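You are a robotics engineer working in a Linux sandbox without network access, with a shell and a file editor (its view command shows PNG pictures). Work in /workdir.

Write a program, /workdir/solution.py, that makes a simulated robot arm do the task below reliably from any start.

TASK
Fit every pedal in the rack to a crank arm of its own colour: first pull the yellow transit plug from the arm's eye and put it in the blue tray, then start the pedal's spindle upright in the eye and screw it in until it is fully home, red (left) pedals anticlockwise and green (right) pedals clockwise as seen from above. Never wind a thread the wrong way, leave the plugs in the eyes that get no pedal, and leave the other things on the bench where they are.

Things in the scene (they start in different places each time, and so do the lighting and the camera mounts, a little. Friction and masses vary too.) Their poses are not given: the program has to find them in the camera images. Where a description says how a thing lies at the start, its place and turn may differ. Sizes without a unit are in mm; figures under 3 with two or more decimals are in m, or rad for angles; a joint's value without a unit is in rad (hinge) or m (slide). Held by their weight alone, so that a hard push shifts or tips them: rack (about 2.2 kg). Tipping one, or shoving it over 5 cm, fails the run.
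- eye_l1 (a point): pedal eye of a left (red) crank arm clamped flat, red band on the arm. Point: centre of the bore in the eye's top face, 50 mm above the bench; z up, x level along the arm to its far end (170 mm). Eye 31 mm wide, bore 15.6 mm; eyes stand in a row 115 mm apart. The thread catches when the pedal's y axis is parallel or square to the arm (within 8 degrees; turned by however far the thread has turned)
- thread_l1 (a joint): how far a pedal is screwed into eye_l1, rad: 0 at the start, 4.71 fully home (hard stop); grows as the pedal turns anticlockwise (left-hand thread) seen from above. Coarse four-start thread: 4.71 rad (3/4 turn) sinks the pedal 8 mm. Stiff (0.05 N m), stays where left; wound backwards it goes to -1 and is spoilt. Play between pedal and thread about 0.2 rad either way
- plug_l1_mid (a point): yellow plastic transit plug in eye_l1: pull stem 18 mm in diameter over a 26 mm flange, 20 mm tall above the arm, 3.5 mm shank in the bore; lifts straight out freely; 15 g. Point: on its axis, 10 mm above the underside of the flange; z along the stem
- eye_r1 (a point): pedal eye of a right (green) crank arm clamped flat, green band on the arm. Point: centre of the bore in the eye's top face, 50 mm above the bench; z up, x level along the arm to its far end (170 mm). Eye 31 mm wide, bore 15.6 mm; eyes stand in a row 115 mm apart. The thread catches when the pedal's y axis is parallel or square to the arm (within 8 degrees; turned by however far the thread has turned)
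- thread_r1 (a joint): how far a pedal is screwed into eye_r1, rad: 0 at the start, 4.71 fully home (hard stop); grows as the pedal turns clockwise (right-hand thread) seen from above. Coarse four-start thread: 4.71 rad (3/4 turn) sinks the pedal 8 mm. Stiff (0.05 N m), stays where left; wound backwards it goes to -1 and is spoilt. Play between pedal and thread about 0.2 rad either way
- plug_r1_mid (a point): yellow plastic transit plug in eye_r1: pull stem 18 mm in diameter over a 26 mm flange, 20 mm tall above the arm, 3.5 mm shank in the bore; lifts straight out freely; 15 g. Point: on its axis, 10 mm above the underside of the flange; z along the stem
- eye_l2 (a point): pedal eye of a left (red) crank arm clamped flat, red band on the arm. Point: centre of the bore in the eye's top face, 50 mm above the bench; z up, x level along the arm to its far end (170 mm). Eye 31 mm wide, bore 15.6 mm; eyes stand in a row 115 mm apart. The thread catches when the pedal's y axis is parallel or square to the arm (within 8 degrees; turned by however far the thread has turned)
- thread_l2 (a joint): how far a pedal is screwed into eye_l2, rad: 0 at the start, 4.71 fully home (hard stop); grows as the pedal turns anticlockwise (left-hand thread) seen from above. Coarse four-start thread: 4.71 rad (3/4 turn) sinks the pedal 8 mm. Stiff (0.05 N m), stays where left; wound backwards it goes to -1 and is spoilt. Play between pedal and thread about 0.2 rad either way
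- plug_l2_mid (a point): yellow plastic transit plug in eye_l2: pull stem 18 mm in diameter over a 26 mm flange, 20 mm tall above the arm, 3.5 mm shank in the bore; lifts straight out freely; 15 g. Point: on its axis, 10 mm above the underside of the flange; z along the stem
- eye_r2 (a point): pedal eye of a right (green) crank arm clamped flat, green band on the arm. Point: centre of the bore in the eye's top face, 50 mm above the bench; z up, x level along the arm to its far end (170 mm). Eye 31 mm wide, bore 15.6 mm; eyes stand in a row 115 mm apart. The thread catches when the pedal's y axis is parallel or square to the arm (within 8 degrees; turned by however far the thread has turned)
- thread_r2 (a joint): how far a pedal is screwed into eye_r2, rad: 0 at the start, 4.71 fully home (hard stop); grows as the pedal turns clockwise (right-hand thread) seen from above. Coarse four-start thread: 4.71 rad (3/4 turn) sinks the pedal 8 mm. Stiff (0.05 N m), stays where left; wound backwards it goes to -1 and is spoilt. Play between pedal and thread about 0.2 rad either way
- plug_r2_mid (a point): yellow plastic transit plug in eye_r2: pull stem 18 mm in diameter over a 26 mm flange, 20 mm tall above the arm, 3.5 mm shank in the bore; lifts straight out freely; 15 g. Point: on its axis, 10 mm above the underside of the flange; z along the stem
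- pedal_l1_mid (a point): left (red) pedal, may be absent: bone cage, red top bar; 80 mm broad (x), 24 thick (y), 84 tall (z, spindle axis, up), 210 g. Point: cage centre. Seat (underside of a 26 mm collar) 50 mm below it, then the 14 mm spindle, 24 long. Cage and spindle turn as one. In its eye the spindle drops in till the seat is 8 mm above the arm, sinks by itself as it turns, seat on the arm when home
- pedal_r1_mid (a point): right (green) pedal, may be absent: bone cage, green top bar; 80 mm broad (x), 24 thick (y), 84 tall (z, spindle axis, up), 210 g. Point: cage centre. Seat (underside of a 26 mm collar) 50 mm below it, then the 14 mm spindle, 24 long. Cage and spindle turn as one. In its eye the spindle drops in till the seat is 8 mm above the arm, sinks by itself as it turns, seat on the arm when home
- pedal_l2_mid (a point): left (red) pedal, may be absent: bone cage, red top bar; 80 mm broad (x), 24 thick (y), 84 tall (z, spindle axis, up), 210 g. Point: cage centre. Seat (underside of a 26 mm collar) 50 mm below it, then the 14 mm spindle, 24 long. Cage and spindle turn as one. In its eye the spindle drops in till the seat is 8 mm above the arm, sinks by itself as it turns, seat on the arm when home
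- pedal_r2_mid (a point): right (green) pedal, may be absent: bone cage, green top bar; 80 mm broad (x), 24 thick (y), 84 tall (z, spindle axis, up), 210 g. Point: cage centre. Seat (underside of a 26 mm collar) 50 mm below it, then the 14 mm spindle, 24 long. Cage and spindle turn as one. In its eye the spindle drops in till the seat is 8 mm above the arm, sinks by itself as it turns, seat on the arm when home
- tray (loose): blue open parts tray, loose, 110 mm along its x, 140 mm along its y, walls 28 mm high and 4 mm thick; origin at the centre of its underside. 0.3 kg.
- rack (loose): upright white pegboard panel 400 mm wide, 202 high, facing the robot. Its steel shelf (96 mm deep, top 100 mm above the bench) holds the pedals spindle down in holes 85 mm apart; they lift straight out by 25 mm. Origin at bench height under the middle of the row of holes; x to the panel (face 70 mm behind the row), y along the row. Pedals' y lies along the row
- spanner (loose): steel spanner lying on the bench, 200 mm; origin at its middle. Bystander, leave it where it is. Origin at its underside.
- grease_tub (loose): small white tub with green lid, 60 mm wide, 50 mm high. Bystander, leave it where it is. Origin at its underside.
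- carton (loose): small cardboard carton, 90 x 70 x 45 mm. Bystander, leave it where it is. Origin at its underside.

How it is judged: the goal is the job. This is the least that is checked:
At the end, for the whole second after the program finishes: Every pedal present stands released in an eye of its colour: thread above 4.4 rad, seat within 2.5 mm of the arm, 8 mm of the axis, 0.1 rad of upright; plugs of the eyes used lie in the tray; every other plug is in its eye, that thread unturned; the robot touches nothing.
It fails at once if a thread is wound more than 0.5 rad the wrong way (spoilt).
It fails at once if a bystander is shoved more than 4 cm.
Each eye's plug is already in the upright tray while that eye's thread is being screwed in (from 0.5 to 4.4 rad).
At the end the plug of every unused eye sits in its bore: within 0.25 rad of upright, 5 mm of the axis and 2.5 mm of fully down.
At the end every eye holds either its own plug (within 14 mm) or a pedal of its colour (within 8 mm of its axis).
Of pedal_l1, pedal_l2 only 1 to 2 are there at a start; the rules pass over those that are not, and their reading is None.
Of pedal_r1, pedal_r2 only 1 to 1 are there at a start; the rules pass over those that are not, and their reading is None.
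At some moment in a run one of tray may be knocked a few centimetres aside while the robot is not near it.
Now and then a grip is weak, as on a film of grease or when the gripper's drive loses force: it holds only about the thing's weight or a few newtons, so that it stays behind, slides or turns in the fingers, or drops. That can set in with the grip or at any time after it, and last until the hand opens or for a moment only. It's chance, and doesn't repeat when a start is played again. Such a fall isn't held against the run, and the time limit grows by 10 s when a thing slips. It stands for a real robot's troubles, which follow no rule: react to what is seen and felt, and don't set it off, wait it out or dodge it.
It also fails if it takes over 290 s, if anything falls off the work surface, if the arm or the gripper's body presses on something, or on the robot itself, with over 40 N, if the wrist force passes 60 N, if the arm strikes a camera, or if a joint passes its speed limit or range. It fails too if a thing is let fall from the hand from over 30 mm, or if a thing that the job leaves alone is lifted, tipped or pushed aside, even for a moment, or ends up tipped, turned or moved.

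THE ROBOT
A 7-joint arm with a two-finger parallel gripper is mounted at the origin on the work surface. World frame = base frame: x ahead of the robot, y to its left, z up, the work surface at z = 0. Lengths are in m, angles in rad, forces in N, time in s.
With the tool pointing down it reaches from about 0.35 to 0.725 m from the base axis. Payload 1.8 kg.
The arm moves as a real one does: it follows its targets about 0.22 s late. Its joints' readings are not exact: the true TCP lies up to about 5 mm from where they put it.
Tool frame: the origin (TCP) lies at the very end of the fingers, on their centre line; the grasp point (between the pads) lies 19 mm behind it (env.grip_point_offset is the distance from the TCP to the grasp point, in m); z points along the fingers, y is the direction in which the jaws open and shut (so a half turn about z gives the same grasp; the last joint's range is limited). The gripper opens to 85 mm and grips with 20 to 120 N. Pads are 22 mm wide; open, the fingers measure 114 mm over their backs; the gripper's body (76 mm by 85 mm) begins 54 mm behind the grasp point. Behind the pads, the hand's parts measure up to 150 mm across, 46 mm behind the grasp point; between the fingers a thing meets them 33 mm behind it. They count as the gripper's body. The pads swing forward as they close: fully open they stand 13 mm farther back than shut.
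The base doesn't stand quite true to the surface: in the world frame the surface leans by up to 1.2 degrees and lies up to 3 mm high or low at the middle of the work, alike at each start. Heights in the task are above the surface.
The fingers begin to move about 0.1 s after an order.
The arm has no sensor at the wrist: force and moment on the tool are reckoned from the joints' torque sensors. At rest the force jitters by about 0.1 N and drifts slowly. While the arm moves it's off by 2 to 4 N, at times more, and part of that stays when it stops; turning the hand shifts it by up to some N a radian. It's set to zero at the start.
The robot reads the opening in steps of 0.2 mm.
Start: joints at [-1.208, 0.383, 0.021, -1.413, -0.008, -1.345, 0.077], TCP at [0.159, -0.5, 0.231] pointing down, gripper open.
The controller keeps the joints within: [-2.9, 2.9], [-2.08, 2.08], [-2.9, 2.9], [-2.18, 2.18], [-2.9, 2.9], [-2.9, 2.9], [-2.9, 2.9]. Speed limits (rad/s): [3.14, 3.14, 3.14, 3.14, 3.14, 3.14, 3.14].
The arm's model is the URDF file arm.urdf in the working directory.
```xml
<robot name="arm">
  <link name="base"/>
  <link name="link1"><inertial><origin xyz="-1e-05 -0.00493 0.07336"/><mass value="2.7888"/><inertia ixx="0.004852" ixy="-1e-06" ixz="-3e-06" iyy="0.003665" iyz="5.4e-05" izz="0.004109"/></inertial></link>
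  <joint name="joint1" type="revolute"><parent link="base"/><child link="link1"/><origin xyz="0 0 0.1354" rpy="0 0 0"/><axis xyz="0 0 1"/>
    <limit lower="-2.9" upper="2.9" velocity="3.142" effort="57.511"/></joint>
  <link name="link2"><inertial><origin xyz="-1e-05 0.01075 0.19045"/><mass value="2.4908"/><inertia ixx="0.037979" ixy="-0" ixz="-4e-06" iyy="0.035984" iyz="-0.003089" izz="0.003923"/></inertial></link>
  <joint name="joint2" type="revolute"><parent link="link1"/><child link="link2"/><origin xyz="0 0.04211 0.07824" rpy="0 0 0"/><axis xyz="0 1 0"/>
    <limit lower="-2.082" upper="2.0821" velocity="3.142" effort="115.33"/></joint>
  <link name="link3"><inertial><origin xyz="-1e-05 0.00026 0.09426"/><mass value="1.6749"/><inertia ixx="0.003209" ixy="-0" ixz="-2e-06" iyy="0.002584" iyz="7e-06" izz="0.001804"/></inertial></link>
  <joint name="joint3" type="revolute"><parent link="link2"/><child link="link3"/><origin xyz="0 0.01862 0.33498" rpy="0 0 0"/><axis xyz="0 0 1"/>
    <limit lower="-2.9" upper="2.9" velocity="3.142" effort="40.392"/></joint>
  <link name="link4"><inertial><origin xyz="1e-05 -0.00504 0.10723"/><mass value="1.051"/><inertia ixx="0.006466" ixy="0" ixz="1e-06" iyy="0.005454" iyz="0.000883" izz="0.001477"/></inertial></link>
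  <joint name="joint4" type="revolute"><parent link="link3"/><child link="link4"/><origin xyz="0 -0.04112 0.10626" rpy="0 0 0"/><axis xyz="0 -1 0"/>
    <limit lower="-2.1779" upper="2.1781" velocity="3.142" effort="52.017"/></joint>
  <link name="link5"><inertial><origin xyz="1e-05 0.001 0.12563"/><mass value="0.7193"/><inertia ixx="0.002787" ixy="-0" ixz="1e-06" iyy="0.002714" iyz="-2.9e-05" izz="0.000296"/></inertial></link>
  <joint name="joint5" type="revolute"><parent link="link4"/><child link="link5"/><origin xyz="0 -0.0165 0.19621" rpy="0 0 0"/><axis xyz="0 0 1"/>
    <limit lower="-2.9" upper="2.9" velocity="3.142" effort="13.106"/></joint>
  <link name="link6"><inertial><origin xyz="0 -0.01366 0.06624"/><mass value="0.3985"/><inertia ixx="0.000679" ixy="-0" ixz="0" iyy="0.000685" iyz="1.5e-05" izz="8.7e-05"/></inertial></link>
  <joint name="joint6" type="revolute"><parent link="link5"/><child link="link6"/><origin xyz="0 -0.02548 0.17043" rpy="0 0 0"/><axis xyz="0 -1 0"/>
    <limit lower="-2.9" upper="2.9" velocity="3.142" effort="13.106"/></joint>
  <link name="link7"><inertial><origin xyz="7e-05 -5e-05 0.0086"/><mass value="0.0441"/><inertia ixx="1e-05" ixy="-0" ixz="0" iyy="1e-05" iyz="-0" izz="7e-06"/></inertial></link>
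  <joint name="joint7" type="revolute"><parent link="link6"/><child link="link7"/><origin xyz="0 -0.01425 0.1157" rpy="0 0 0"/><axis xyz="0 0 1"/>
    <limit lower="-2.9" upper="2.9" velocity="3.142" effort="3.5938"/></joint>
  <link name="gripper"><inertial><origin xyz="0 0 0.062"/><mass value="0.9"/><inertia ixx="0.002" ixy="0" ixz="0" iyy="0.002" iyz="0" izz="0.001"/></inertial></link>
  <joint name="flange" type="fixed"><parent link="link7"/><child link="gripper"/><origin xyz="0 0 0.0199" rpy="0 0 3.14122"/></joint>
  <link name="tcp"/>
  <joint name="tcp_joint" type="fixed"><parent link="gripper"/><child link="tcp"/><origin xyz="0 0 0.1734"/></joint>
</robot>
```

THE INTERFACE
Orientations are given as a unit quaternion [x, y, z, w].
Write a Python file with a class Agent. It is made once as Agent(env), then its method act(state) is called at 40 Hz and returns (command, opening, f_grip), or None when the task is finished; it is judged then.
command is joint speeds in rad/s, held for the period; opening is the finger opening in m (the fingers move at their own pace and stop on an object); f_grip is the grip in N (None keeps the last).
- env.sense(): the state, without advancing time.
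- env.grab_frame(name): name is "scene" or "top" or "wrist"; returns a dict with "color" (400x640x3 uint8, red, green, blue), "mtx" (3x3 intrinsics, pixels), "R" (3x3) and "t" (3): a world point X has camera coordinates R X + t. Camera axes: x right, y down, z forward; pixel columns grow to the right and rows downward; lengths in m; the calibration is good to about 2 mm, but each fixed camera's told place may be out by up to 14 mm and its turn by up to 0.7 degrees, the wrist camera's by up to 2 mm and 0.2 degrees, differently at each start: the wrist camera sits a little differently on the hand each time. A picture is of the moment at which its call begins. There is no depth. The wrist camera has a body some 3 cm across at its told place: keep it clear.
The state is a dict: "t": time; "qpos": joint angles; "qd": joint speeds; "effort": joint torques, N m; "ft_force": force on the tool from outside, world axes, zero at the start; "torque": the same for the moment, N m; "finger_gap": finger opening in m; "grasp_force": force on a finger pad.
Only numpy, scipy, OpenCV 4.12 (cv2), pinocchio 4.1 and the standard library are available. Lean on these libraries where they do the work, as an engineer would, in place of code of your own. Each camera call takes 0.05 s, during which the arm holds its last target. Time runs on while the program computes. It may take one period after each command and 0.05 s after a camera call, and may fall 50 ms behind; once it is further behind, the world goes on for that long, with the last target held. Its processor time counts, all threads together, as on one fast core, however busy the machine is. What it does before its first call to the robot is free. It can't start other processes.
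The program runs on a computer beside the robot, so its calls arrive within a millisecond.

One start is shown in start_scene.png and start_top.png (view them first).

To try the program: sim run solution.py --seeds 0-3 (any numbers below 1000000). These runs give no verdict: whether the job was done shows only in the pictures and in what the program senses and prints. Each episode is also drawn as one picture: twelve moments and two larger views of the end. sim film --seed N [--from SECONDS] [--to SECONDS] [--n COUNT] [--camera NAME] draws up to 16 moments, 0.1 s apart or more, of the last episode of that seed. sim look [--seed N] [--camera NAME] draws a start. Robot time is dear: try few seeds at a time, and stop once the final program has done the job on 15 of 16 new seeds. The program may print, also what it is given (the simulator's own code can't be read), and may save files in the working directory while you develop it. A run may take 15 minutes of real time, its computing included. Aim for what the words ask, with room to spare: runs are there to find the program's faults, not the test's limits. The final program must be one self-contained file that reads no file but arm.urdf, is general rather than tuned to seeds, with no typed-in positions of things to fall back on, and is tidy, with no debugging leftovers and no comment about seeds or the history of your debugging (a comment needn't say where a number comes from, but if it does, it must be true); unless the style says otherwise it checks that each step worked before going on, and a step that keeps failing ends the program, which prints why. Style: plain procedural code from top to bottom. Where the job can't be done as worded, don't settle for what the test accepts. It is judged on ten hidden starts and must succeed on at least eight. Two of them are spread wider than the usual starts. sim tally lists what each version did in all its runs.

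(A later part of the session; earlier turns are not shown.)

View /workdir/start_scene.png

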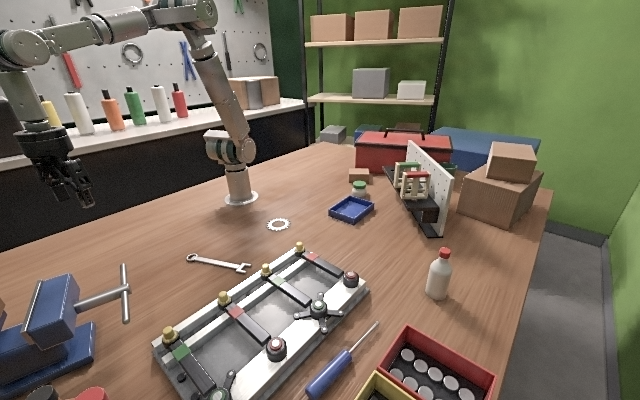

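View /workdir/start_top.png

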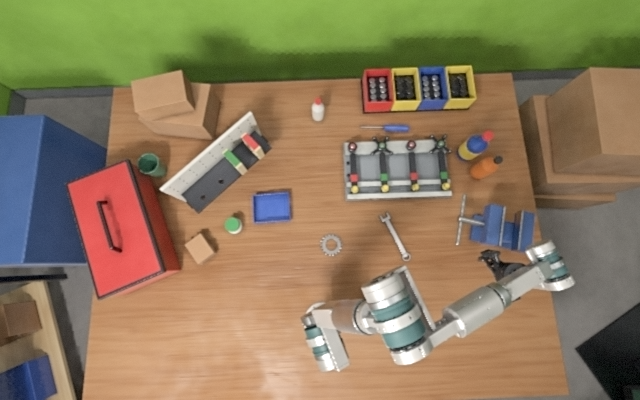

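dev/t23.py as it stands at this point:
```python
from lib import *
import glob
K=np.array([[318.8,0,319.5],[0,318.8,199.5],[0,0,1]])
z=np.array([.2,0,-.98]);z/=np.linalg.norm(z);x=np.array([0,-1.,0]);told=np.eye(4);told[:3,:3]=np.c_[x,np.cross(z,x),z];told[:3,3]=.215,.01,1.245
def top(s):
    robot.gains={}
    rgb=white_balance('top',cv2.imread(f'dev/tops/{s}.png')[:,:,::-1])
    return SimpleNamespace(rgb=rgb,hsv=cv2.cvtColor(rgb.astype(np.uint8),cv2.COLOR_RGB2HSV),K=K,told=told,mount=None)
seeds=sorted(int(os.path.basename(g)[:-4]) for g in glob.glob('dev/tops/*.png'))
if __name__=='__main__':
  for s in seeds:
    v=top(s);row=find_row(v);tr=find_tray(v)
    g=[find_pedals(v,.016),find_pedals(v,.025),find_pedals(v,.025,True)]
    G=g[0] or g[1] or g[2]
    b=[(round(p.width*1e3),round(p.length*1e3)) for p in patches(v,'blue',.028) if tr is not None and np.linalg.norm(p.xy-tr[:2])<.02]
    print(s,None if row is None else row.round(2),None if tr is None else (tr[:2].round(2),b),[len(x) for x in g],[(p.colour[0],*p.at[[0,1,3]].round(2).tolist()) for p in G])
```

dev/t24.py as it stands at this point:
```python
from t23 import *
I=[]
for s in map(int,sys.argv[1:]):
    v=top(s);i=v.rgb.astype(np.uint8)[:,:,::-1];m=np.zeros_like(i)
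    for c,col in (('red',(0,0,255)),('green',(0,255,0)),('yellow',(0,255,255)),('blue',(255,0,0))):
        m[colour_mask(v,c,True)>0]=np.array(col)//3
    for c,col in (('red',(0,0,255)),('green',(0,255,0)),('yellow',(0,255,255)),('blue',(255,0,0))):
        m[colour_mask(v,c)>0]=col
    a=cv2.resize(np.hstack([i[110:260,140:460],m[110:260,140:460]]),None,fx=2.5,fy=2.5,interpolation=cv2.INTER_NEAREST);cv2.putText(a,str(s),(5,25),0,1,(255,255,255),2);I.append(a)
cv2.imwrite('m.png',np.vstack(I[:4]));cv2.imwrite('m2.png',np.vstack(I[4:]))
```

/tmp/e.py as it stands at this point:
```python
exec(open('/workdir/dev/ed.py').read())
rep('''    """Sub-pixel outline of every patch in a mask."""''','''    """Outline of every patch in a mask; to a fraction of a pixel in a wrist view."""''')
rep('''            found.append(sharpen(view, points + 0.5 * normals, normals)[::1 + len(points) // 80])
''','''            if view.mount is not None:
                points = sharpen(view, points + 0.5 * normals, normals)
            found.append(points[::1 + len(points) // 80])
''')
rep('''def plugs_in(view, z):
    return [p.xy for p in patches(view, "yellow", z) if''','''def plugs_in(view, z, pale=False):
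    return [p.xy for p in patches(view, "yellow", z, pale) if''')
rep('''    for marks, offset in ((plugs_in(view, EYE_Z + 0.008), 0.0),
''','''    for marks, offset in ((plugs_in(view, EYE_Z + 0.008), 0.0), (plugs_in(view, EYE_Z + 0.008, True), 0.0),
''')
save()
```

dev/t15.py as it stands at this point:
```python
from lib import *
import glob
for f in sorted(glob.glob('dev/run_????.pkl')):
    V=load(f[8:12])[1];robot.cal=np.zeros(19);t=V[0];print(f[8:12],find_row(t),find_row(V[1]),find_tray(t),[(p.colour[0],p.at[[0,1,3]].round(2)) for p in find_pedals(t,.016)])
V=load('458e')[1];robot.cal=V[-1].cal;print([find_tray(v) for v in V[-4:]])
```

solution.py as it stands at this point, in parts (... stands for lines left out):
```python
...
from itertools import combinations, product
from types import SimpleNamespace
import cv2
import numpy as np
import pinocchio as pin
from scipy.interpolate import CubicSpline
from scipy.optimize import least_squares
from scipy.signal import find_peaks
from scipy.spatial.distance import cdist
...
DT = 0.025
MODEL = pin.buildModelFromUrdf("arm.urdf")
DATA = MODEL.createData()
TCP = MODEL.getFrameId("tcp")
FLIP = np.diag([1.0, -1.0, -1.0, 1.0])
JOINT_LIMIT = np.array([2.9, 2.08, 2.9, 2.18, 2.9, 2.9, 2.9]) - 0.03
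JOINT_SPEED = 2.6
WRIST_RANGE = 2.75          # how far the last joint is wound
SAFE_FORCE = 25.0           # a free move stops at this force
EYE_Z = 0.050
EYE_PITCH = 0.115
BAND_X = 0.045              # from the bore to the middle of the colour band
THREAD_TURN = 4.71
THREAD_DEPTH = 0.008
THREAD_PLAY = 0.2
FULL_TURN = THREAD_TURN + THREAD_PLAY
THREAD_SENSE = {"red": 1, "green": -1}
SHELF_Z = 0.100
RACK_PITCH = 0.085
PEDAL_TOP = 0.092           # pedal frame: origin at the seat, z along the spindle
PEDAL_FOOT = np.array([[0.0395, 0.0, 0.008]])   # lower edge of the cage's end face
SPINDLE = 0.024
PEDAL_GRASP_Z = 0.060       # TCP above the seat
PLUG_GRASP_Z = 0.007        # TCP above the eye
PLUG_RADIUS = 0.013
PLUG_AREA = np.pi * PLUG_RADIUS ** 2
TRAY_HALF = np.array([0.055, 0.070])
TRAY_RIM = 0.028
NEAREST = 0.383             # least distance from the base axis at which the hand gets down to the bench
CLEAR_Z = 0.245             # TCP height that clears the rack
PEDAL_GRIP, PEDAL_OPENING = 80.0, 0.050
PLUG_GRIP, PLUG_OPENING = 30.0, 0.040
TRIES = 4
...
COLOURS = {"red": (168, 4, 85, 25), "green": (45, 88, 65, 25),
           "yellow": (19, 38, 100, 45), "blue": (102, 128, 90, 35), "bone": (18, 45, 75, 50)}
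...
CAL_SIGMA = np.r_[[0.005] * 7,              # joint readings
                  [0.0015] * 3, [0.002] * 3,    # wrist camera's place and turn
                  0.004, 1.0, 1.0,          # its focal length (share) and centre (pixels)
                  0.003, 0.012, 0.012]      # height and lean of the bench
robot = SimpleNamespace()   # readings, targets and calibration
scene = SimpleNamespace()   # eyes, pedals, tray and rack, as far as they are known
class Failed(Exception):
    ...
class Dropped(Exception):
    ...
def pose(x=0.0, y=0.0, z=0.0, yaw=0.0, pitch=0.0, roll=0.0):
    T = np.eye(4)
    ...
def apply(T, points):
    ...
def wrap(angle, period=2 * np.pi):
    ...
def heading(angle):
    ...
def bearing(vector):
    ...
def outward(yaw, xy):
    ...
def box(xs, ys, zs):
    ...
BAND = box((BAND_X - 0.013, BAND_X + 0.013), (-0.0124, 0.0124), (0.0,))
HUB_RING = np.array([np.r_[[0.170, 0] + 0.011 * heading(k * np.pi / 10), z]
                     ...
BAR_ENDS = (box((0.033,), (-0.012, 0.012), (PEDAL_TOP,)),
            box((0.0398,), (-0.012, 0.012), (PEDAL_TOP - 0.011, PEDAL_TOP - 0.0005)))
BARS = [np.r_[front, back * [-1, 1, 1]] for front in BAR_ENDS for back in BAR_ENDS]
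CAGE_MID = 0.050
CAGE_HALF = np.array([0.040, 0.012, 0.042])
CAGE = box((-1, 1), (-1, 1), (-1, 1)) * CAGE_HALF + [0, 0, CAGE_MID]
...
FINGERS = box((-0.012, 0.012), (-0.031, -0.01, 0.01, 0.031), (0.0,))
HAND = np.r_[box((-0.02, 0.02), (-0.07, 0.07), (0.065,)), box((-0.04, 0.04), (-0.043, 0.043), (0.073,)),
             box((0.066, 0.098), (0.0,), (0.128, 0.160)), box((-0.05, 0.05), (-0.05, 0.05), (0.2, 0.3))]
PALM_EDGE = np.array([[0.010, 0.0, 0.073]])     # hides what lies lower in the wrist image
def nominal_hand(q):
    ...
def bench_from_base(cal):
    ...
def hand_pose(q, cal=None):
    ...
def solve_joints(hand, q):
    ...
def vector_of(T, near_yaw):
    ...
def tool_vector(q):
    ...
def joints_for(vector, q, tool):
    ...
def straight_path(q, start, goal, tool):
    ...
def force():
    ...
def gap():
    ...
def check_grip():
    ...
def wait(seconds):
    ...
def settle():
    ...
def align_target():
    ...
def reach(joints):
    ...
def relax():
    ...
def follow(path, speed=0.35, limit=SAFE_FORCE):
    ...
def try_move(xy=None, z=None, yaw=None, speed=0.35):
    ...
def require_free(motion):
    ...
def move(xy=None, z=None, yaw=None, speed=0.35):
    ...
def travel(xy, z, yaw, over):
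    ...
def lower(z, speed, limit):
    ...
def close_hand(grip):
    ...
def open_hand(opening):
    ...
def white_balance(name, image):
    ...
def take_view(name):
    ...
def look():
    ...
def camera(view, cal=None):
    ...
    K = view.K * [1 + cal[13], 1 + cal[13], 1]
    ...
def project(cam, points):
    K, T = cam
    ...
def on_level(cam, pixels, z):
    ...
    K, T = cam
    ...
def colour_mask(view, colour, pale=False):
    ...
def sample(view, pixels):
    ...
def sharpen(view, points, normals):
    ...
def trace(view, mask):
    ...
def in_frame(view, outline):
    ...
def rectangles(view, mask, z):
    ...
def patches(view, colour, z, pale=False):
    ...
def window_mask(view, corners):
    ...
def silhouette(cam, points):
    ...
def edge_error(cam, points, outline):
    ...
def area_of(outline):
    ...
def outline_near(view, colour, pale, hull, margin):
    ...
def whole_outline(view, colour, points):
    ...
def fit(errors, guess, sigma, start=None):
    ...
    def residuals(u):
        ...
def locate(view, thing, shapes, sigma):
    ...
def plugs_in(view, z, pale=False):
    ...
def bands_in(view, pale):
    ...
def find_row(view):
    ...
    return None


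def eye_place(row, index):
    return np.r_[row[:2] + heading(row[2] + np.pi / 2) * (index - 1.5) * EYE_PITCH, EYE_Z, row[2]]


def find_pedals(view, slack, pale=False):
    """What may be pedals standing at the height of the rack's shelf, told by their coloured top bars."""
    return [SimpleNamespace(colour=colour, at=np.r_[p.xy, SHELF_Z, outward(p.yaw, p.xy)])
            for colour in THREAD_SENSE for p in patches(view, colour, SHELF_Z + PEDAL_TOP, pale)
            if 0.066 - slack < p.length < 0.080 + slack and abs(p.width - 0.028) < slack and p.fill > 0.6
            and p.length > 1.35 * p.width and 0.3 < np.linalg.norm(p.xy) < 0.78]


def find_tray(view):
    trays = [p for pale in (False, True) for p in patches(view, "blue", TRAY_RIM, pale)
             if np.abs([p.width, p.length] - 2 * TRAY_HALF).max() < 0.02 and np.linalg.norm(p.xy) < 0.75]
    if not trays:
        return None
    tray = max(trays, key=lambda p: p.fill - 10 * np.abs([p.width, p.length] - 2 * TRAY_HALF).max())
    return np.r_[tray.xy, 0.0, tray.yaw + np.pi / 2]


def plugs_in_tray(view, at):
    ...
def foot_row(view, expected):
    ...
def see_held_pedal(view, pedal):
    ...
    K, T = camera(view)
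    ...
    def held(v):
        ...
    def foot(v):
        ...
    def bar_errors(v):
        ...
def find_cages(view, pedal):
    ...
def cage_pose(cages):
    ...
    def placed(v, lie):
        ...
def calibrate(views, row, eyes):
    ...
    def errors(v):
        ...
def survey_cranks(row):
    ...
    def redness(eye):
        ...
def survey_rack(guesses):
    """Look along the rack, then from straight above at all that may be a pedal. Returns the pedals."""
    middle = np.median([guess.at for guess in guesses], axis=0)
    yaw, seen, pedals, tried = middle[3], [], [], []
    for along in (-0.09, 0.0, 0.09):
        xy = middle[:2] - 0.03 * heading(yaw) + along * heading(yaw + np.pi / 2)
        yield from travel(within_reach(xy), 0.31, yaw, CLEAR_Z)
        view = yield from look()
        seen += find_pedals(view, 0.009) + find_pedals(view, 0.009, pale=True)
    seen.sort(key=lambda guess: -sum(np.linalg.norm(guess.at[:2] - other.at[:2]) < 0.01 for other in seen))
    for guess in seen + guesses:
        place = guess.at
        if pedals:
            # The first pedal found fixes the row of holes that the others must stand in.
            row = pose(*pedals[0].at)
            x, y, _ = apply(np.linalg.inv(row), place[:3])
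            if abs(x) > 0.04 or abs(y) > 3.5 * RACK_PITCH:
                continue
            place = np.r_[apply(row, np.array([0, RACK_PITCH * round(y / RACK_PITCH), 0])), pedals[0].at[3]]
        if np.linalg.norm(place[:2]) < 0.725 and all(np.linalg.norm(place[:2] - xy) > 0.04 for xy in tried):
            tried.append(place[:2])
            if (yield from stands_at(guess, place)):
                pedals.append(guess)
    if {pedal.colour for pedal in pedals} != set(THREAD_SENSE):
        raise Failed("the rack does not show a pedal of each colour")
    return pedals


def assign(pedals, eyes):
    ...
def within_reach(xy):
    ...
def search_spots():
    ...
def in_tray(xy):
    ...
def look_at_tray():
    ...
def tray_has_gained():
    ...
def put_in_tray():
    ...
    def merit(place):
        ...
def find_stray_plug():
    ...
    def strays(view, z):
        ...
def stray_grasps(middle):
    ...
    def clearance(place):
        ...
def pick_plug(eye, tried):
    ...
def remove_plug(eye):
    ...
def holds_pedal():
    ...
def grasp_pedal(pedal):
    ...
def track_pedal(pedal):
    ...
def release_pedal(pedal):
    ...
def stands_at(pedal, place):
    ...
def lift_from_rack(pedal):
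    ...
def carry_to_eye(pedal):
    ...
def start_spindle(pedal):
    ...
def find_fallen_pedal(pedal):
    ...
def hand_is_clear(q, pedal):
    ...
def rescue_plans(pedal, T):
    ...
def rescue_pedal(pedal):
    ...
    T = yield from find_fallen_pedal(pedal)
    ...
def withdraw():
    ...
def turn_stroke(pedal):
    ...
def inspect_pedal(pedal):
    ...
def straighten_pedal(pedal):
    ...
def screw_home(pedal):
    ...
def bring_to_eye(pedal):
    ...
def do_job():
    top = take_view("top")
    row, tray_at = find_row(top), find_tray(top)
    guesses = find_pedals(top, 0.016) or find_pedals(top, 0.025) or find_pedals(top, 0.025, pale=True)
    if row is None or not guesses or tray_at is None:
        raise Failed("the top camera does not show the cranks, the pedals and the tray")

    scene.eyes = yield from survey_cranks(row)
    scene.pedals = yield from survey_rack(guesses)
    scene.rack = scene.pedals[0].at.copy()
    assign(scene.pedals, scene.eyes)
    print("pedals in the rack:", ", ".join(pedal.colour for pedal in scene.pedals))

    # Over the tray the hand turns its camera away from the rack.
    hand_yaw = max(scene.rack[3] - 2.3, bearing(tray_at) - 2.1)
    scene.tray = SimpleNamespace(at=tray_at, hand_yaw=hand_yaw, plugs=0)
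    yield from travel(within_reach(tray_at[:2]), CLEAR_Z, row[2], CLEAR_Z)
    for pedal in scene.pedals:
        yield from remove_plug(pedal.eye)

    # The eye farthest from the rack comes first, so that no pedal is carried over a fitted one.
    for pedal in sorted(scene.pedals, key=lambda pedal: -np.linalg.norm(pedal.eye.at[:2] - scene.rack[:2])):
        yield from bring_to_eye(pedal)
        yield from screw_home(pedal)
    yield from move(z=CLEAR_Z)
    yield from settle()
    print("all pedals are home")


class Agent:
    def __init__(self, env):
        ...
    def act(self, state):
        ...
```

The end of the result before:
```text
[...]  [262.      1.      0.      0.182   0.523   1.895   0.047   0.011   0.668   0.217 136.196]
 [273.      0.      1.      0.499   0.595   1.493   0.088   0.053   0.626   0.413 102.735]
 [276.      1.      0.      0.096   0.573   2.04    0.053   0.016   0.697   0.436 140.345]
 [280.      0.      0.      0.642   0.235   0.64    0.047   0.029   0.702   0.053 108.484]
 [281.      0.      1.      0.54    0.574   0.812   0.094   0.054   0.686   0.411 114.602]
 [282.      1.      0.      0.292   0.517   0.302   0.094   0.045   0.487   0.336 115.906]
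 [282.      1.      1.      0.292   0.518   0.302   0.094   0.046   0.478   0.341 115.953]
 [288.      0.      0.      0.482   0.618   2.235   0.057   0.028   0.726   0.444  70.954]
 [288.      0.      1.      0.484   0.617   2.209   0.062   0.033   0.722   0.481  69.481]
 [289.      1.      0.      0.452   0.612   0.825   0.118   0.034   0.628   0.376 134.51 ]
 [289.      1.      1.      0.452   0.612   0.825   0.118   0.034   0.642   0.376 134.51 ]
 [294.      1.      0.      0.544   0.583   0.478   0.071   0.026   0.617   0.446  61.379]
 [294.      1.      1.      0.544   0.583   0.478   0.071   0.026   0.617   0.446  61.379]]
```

```bash
cd /workdir && cat > /tmp/e.py <<'EOF'
exec(open('/workdir/dev/ed.py').read())
between("def find_pedals(","def find_tray",'''def find_pedals(view, lengths, widths):
    """What may be pedals standing at the height of the rack's shelf, told by the size of their top bars."""
    return [SimpleNamespace(colour=colour, at=np.r_[p.xy, SHELF_Z, outward(p.yaw, p.xy)])
            for pale in (False, True) for colour in THREAD_SENSE
            for p in patches(view, colour, SHELF_Z + PEDAL_TOP, pale)
            if lengths[0] < p.length < lengths[1] and widths[0] < p.width < widths[1] and p.fill > 0.6
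            and p.length > 1.35 * p.width and 0.3 < np.linalg.norm(p.xy) < 0.78]


def has_panel_behind(view, pedal):
    """Whether the rack's white panel shows behind a supposed pedal."""
    spots = apply(pose(*pedal.at), box((PANEL_X,), (-0.05, -0.035, 0.035, 0.05), (0.04, 0.065)))
    colours = sample(view, project(camera(view), spots)[None])[0]
    return np.median(colours.min(axis=1) / (colours.max(axis=1) + 1e-6)) > 0.82


''')
rep("RACK_PITCH = 0.085\n","RACK_PITCH = 0.085\nPANEL_X = 0.070             # from the row of holes to the rack's panel\n")
rep("        seen += find_pedals(view, 0.009) + find_pedals(view, 0.009, pale=True)\n","        seen += find_pedals(view, (0.057, 0.089), (0.019, 0.037))\n")
rep("    guesses = find_pedals(top, 0.016) or find_pedals(top, 0.025) or find_pedals(top, 0.025, pale=True)\n",
"    guesses = [guess for guess in find_pedals(top, (0.049, 0.095), (0.02, 0.052)) if has_panel_behind(top, guess)]\n")
rep("2 * TRAY_HALF).max() < 0.02 and","2 * TRAY_HALF).max() < 0.025 and")
save()
EOF
python /tmp/e.py; awk 'length>120{print NR": "length}' solution.py; cat > dev/t26.py <<'EOF'
from t23 import *
def chk(s,v):
    G=[g for g in find_pedals(v,(.049,.095),(.02,.052)) if has_panel_behind(v,g)]
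    row,tr=find_row(v),find_tray(v)
    if not G or row is None or tr is None: print(s,'NONE');return
    A=np.array([g.at for g in G]);m=np.median(A,axis=0);loc=apply(np.linalg.inv(pose(*m)),A[:,:3])
    cols={g.colour for g in G}
    if len(cols)<2 or np.abs(loc[:,0]).max()>.04 or np.abs(loc[:,1]).max()>.27 or np.abs(A[:,3]-m[3]).max()>.3 or len(G)<3: print(s,m[[0,1,3]].round(2),[(g.colour[0],*g.at[[0,1,3]].round(2).tolist()) for g in G])
for s in seeds: chk(s,top(s))
for f in sorted(glob.glob('dev/run_????.pkl')): chk(f,load(f[8:12])[1][0])
EOF
for s in $(seq 300 399); do f=$(sim look --seed $s --camera top | sed -n 's/picture: //p'); [ -z "$f" ] && break; mv $f dev/tops/$s.png; done; python dev/t26.py
```

```text
215 [0.65 0.27 0.69] [('r', 0.65, 0.27, 0.78), ('r', 0.65, 0.27, 0.59)]
245 [0.52 0.32 0.85] [('r', 0.46, 0.38, 0.86), ('r', 0.65, 0.21, 0.85), ('r', 0.74, -0.22, -1.63), ('g', 0.52, 0.32, 0.87), ('r', 0.46, 0.39, 0.81), ('r', 0.65, 0.21, 0.85), ('g', 0.52, 0.33, 0.87)]
287 [0.61 0.36 0.49] [('r', 0.63, 0.32, 0.48), ('g', 0.59, 0.4, 0.5), ('r', 0.63, 0.32, 0.06), ('g', 0.59, 0.4, 0.5)]
354 [0.48 0.26 0.2 ] [('r', 0.47, 0.61, 0.6), ('r', 0.48, 0.26, 0.2), ('r', 0.5, 0.18, 0.03), ('g', 0.46, 0.34, 0.22), ('r', 0.48, 0.26, 0.2), ('r', 0.5, 0.18, 0.03), ('g', 0.47, 0.34, 0.06)]
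369 NONE
379 NONE
385 [0.49 0.43 0.39] [('r', 0.47, 0.47, 0.52), ('g', 0.51, 0.39, 0.27)]
```

```bash
cd /workdir && python dev/t24.py 369 379 385 354 215; python - <<'EOF'
import sys;sys.path.insert(0,'/workdir/dev')
from t23 import *
for s in (369,379,385):
    v=top(s);print(s,find_row(v),find_tray(v),[(g.colour,g.at.round(2),has_panel_behind(v,g)) for g in find_pedals(v,(.049,.095),(.02,.052))])
    for c,z in (('blue',.028),('red',.192),('green',.192)):
      for pale in (0,1):
        print('  ',c,pale,[(p.xy.round(2).tolist(),round(p.length,3),round(p.width,3),round(p.fill,2)) for p in patches(v,c,z,pale) if p.length>.04 and np.linalg.norm(p.xy)<.8 and p.xy[1]>0])
EOF
```

View /workdir/m.png

```text
369 None [0.5135 0.0855 0.     3.2615] [('red', array([0.63, 0.15, 0.1 , 0.27]), np.True_), ('green', array([0.58, 0.32, 0.1 , 0.19]), np.True_), ('red', array([0.63, 0.15, 0.1 , 0.25]), np.True_), ('green', array([0.58, 0.32, 0.1 , 0.24]), np.True_)]
   blue 0 [([0.51, 0.09], 0.134, 0.111, 0.92)]
   blue 1 [([0.51, 0.09], 0.14, 0.113, 0.92)]
   red 0 [([0.39, 0.7], 0.431, 0.272, 0.91), ([0.63, 0.15], 0.066, 0.041, 0.81)]
   red 1 [([0.63, 0.15], 0.068, 0.047, 0.81)]
   green 0 [([0.37, 0.28], 0.044, 0.04, 0.81), ([0.58, 0.32], 0.065, 0.032, 0.76)]
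   green 1 [([0.37, 0.27], 0.044, 0.043, 0.79), ([0.58, 0.32], 0.071, 0.034, 0.8)]
379 None [0.5345 0.1154 0.     3.393 ] [('red', array([0.66, 0.15, 0.1 , 0.02]), np.True_), ('red', array([0.67, 0.07, 0.1 , 0.01]), np.True_), ('green', array([0.64, 0.32, 0.1 , 0.06]), np.True_), ('red', array([0.66, 0.15, 0.1 , 0.02]), np.True_), ('red', array([0.67, 0.07, 0.1 , 0.01]), np.True_), ('green', array([0.64, 0.32, 0.1 , 0.05]), np.True_)]
   blue 0 [([0.53, 0.12], 0.138, 0.112, 0.93)]
   blue 1 [([0.53, 0.11], 0.141, 0.112, 0.92)]
   red 0 [([0.43, 0.53], 0.38, 0.046, 0.82), ([0.66, 0.15], 0.064, 0.028, 0.93), ([0.67, 0.07], 0.06, 0.035, 0.88)]
   red 1 [([0.43, 0.53], 0.382, 0.049, 0.82), ([0.66, 0.15], 0.064, 0.035, 0.9), ([0.67, 0.07], 0.068, 0.042, 0.84)]
   green 0 [([0.38, 0.26], 0.044, 0.042, 0.77), ([0.64, 0.32], 0.06, 0.032, 0.83)]
   green 1 [([0.38, 0.26], 0.044, 0.043, 0.78), ([0.64, 0.32], 0.068, 0.032, 0.89)]
385 [ 0.5101 -0.0698  0.0465] [0.4939 0.2571 0.     3.1416] [('red', array([0.47, 0.47, 0.1 , 0.52]), np.True_), ('green', array([0.51, 0.39, 0.1 , 0.27]), np.True_)]
   blue 0 [([0.49, 0.26], 0.142, 0.122, 0.91)]
   blue 1 [([0.49, 0.26], 0.148, 0.12, 0.91)]
   red 0 [([0.37, 0.68], 0.407, 0.207, 0.94)]
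   red 1 [([0.47, 0.47], 0.063, 0.033, 0.79), ([0.37, 0.68], 0.414, 0.213, 0.95)]
   green 0 [([0.31, 0.28], 0.044, 0.043, 0.82)]
   green 1 [([0.31, 0.28], 0.044, 0.043, 0.84), ([0.51, 0.39], 0.06, 0.04, 0.74)]
```

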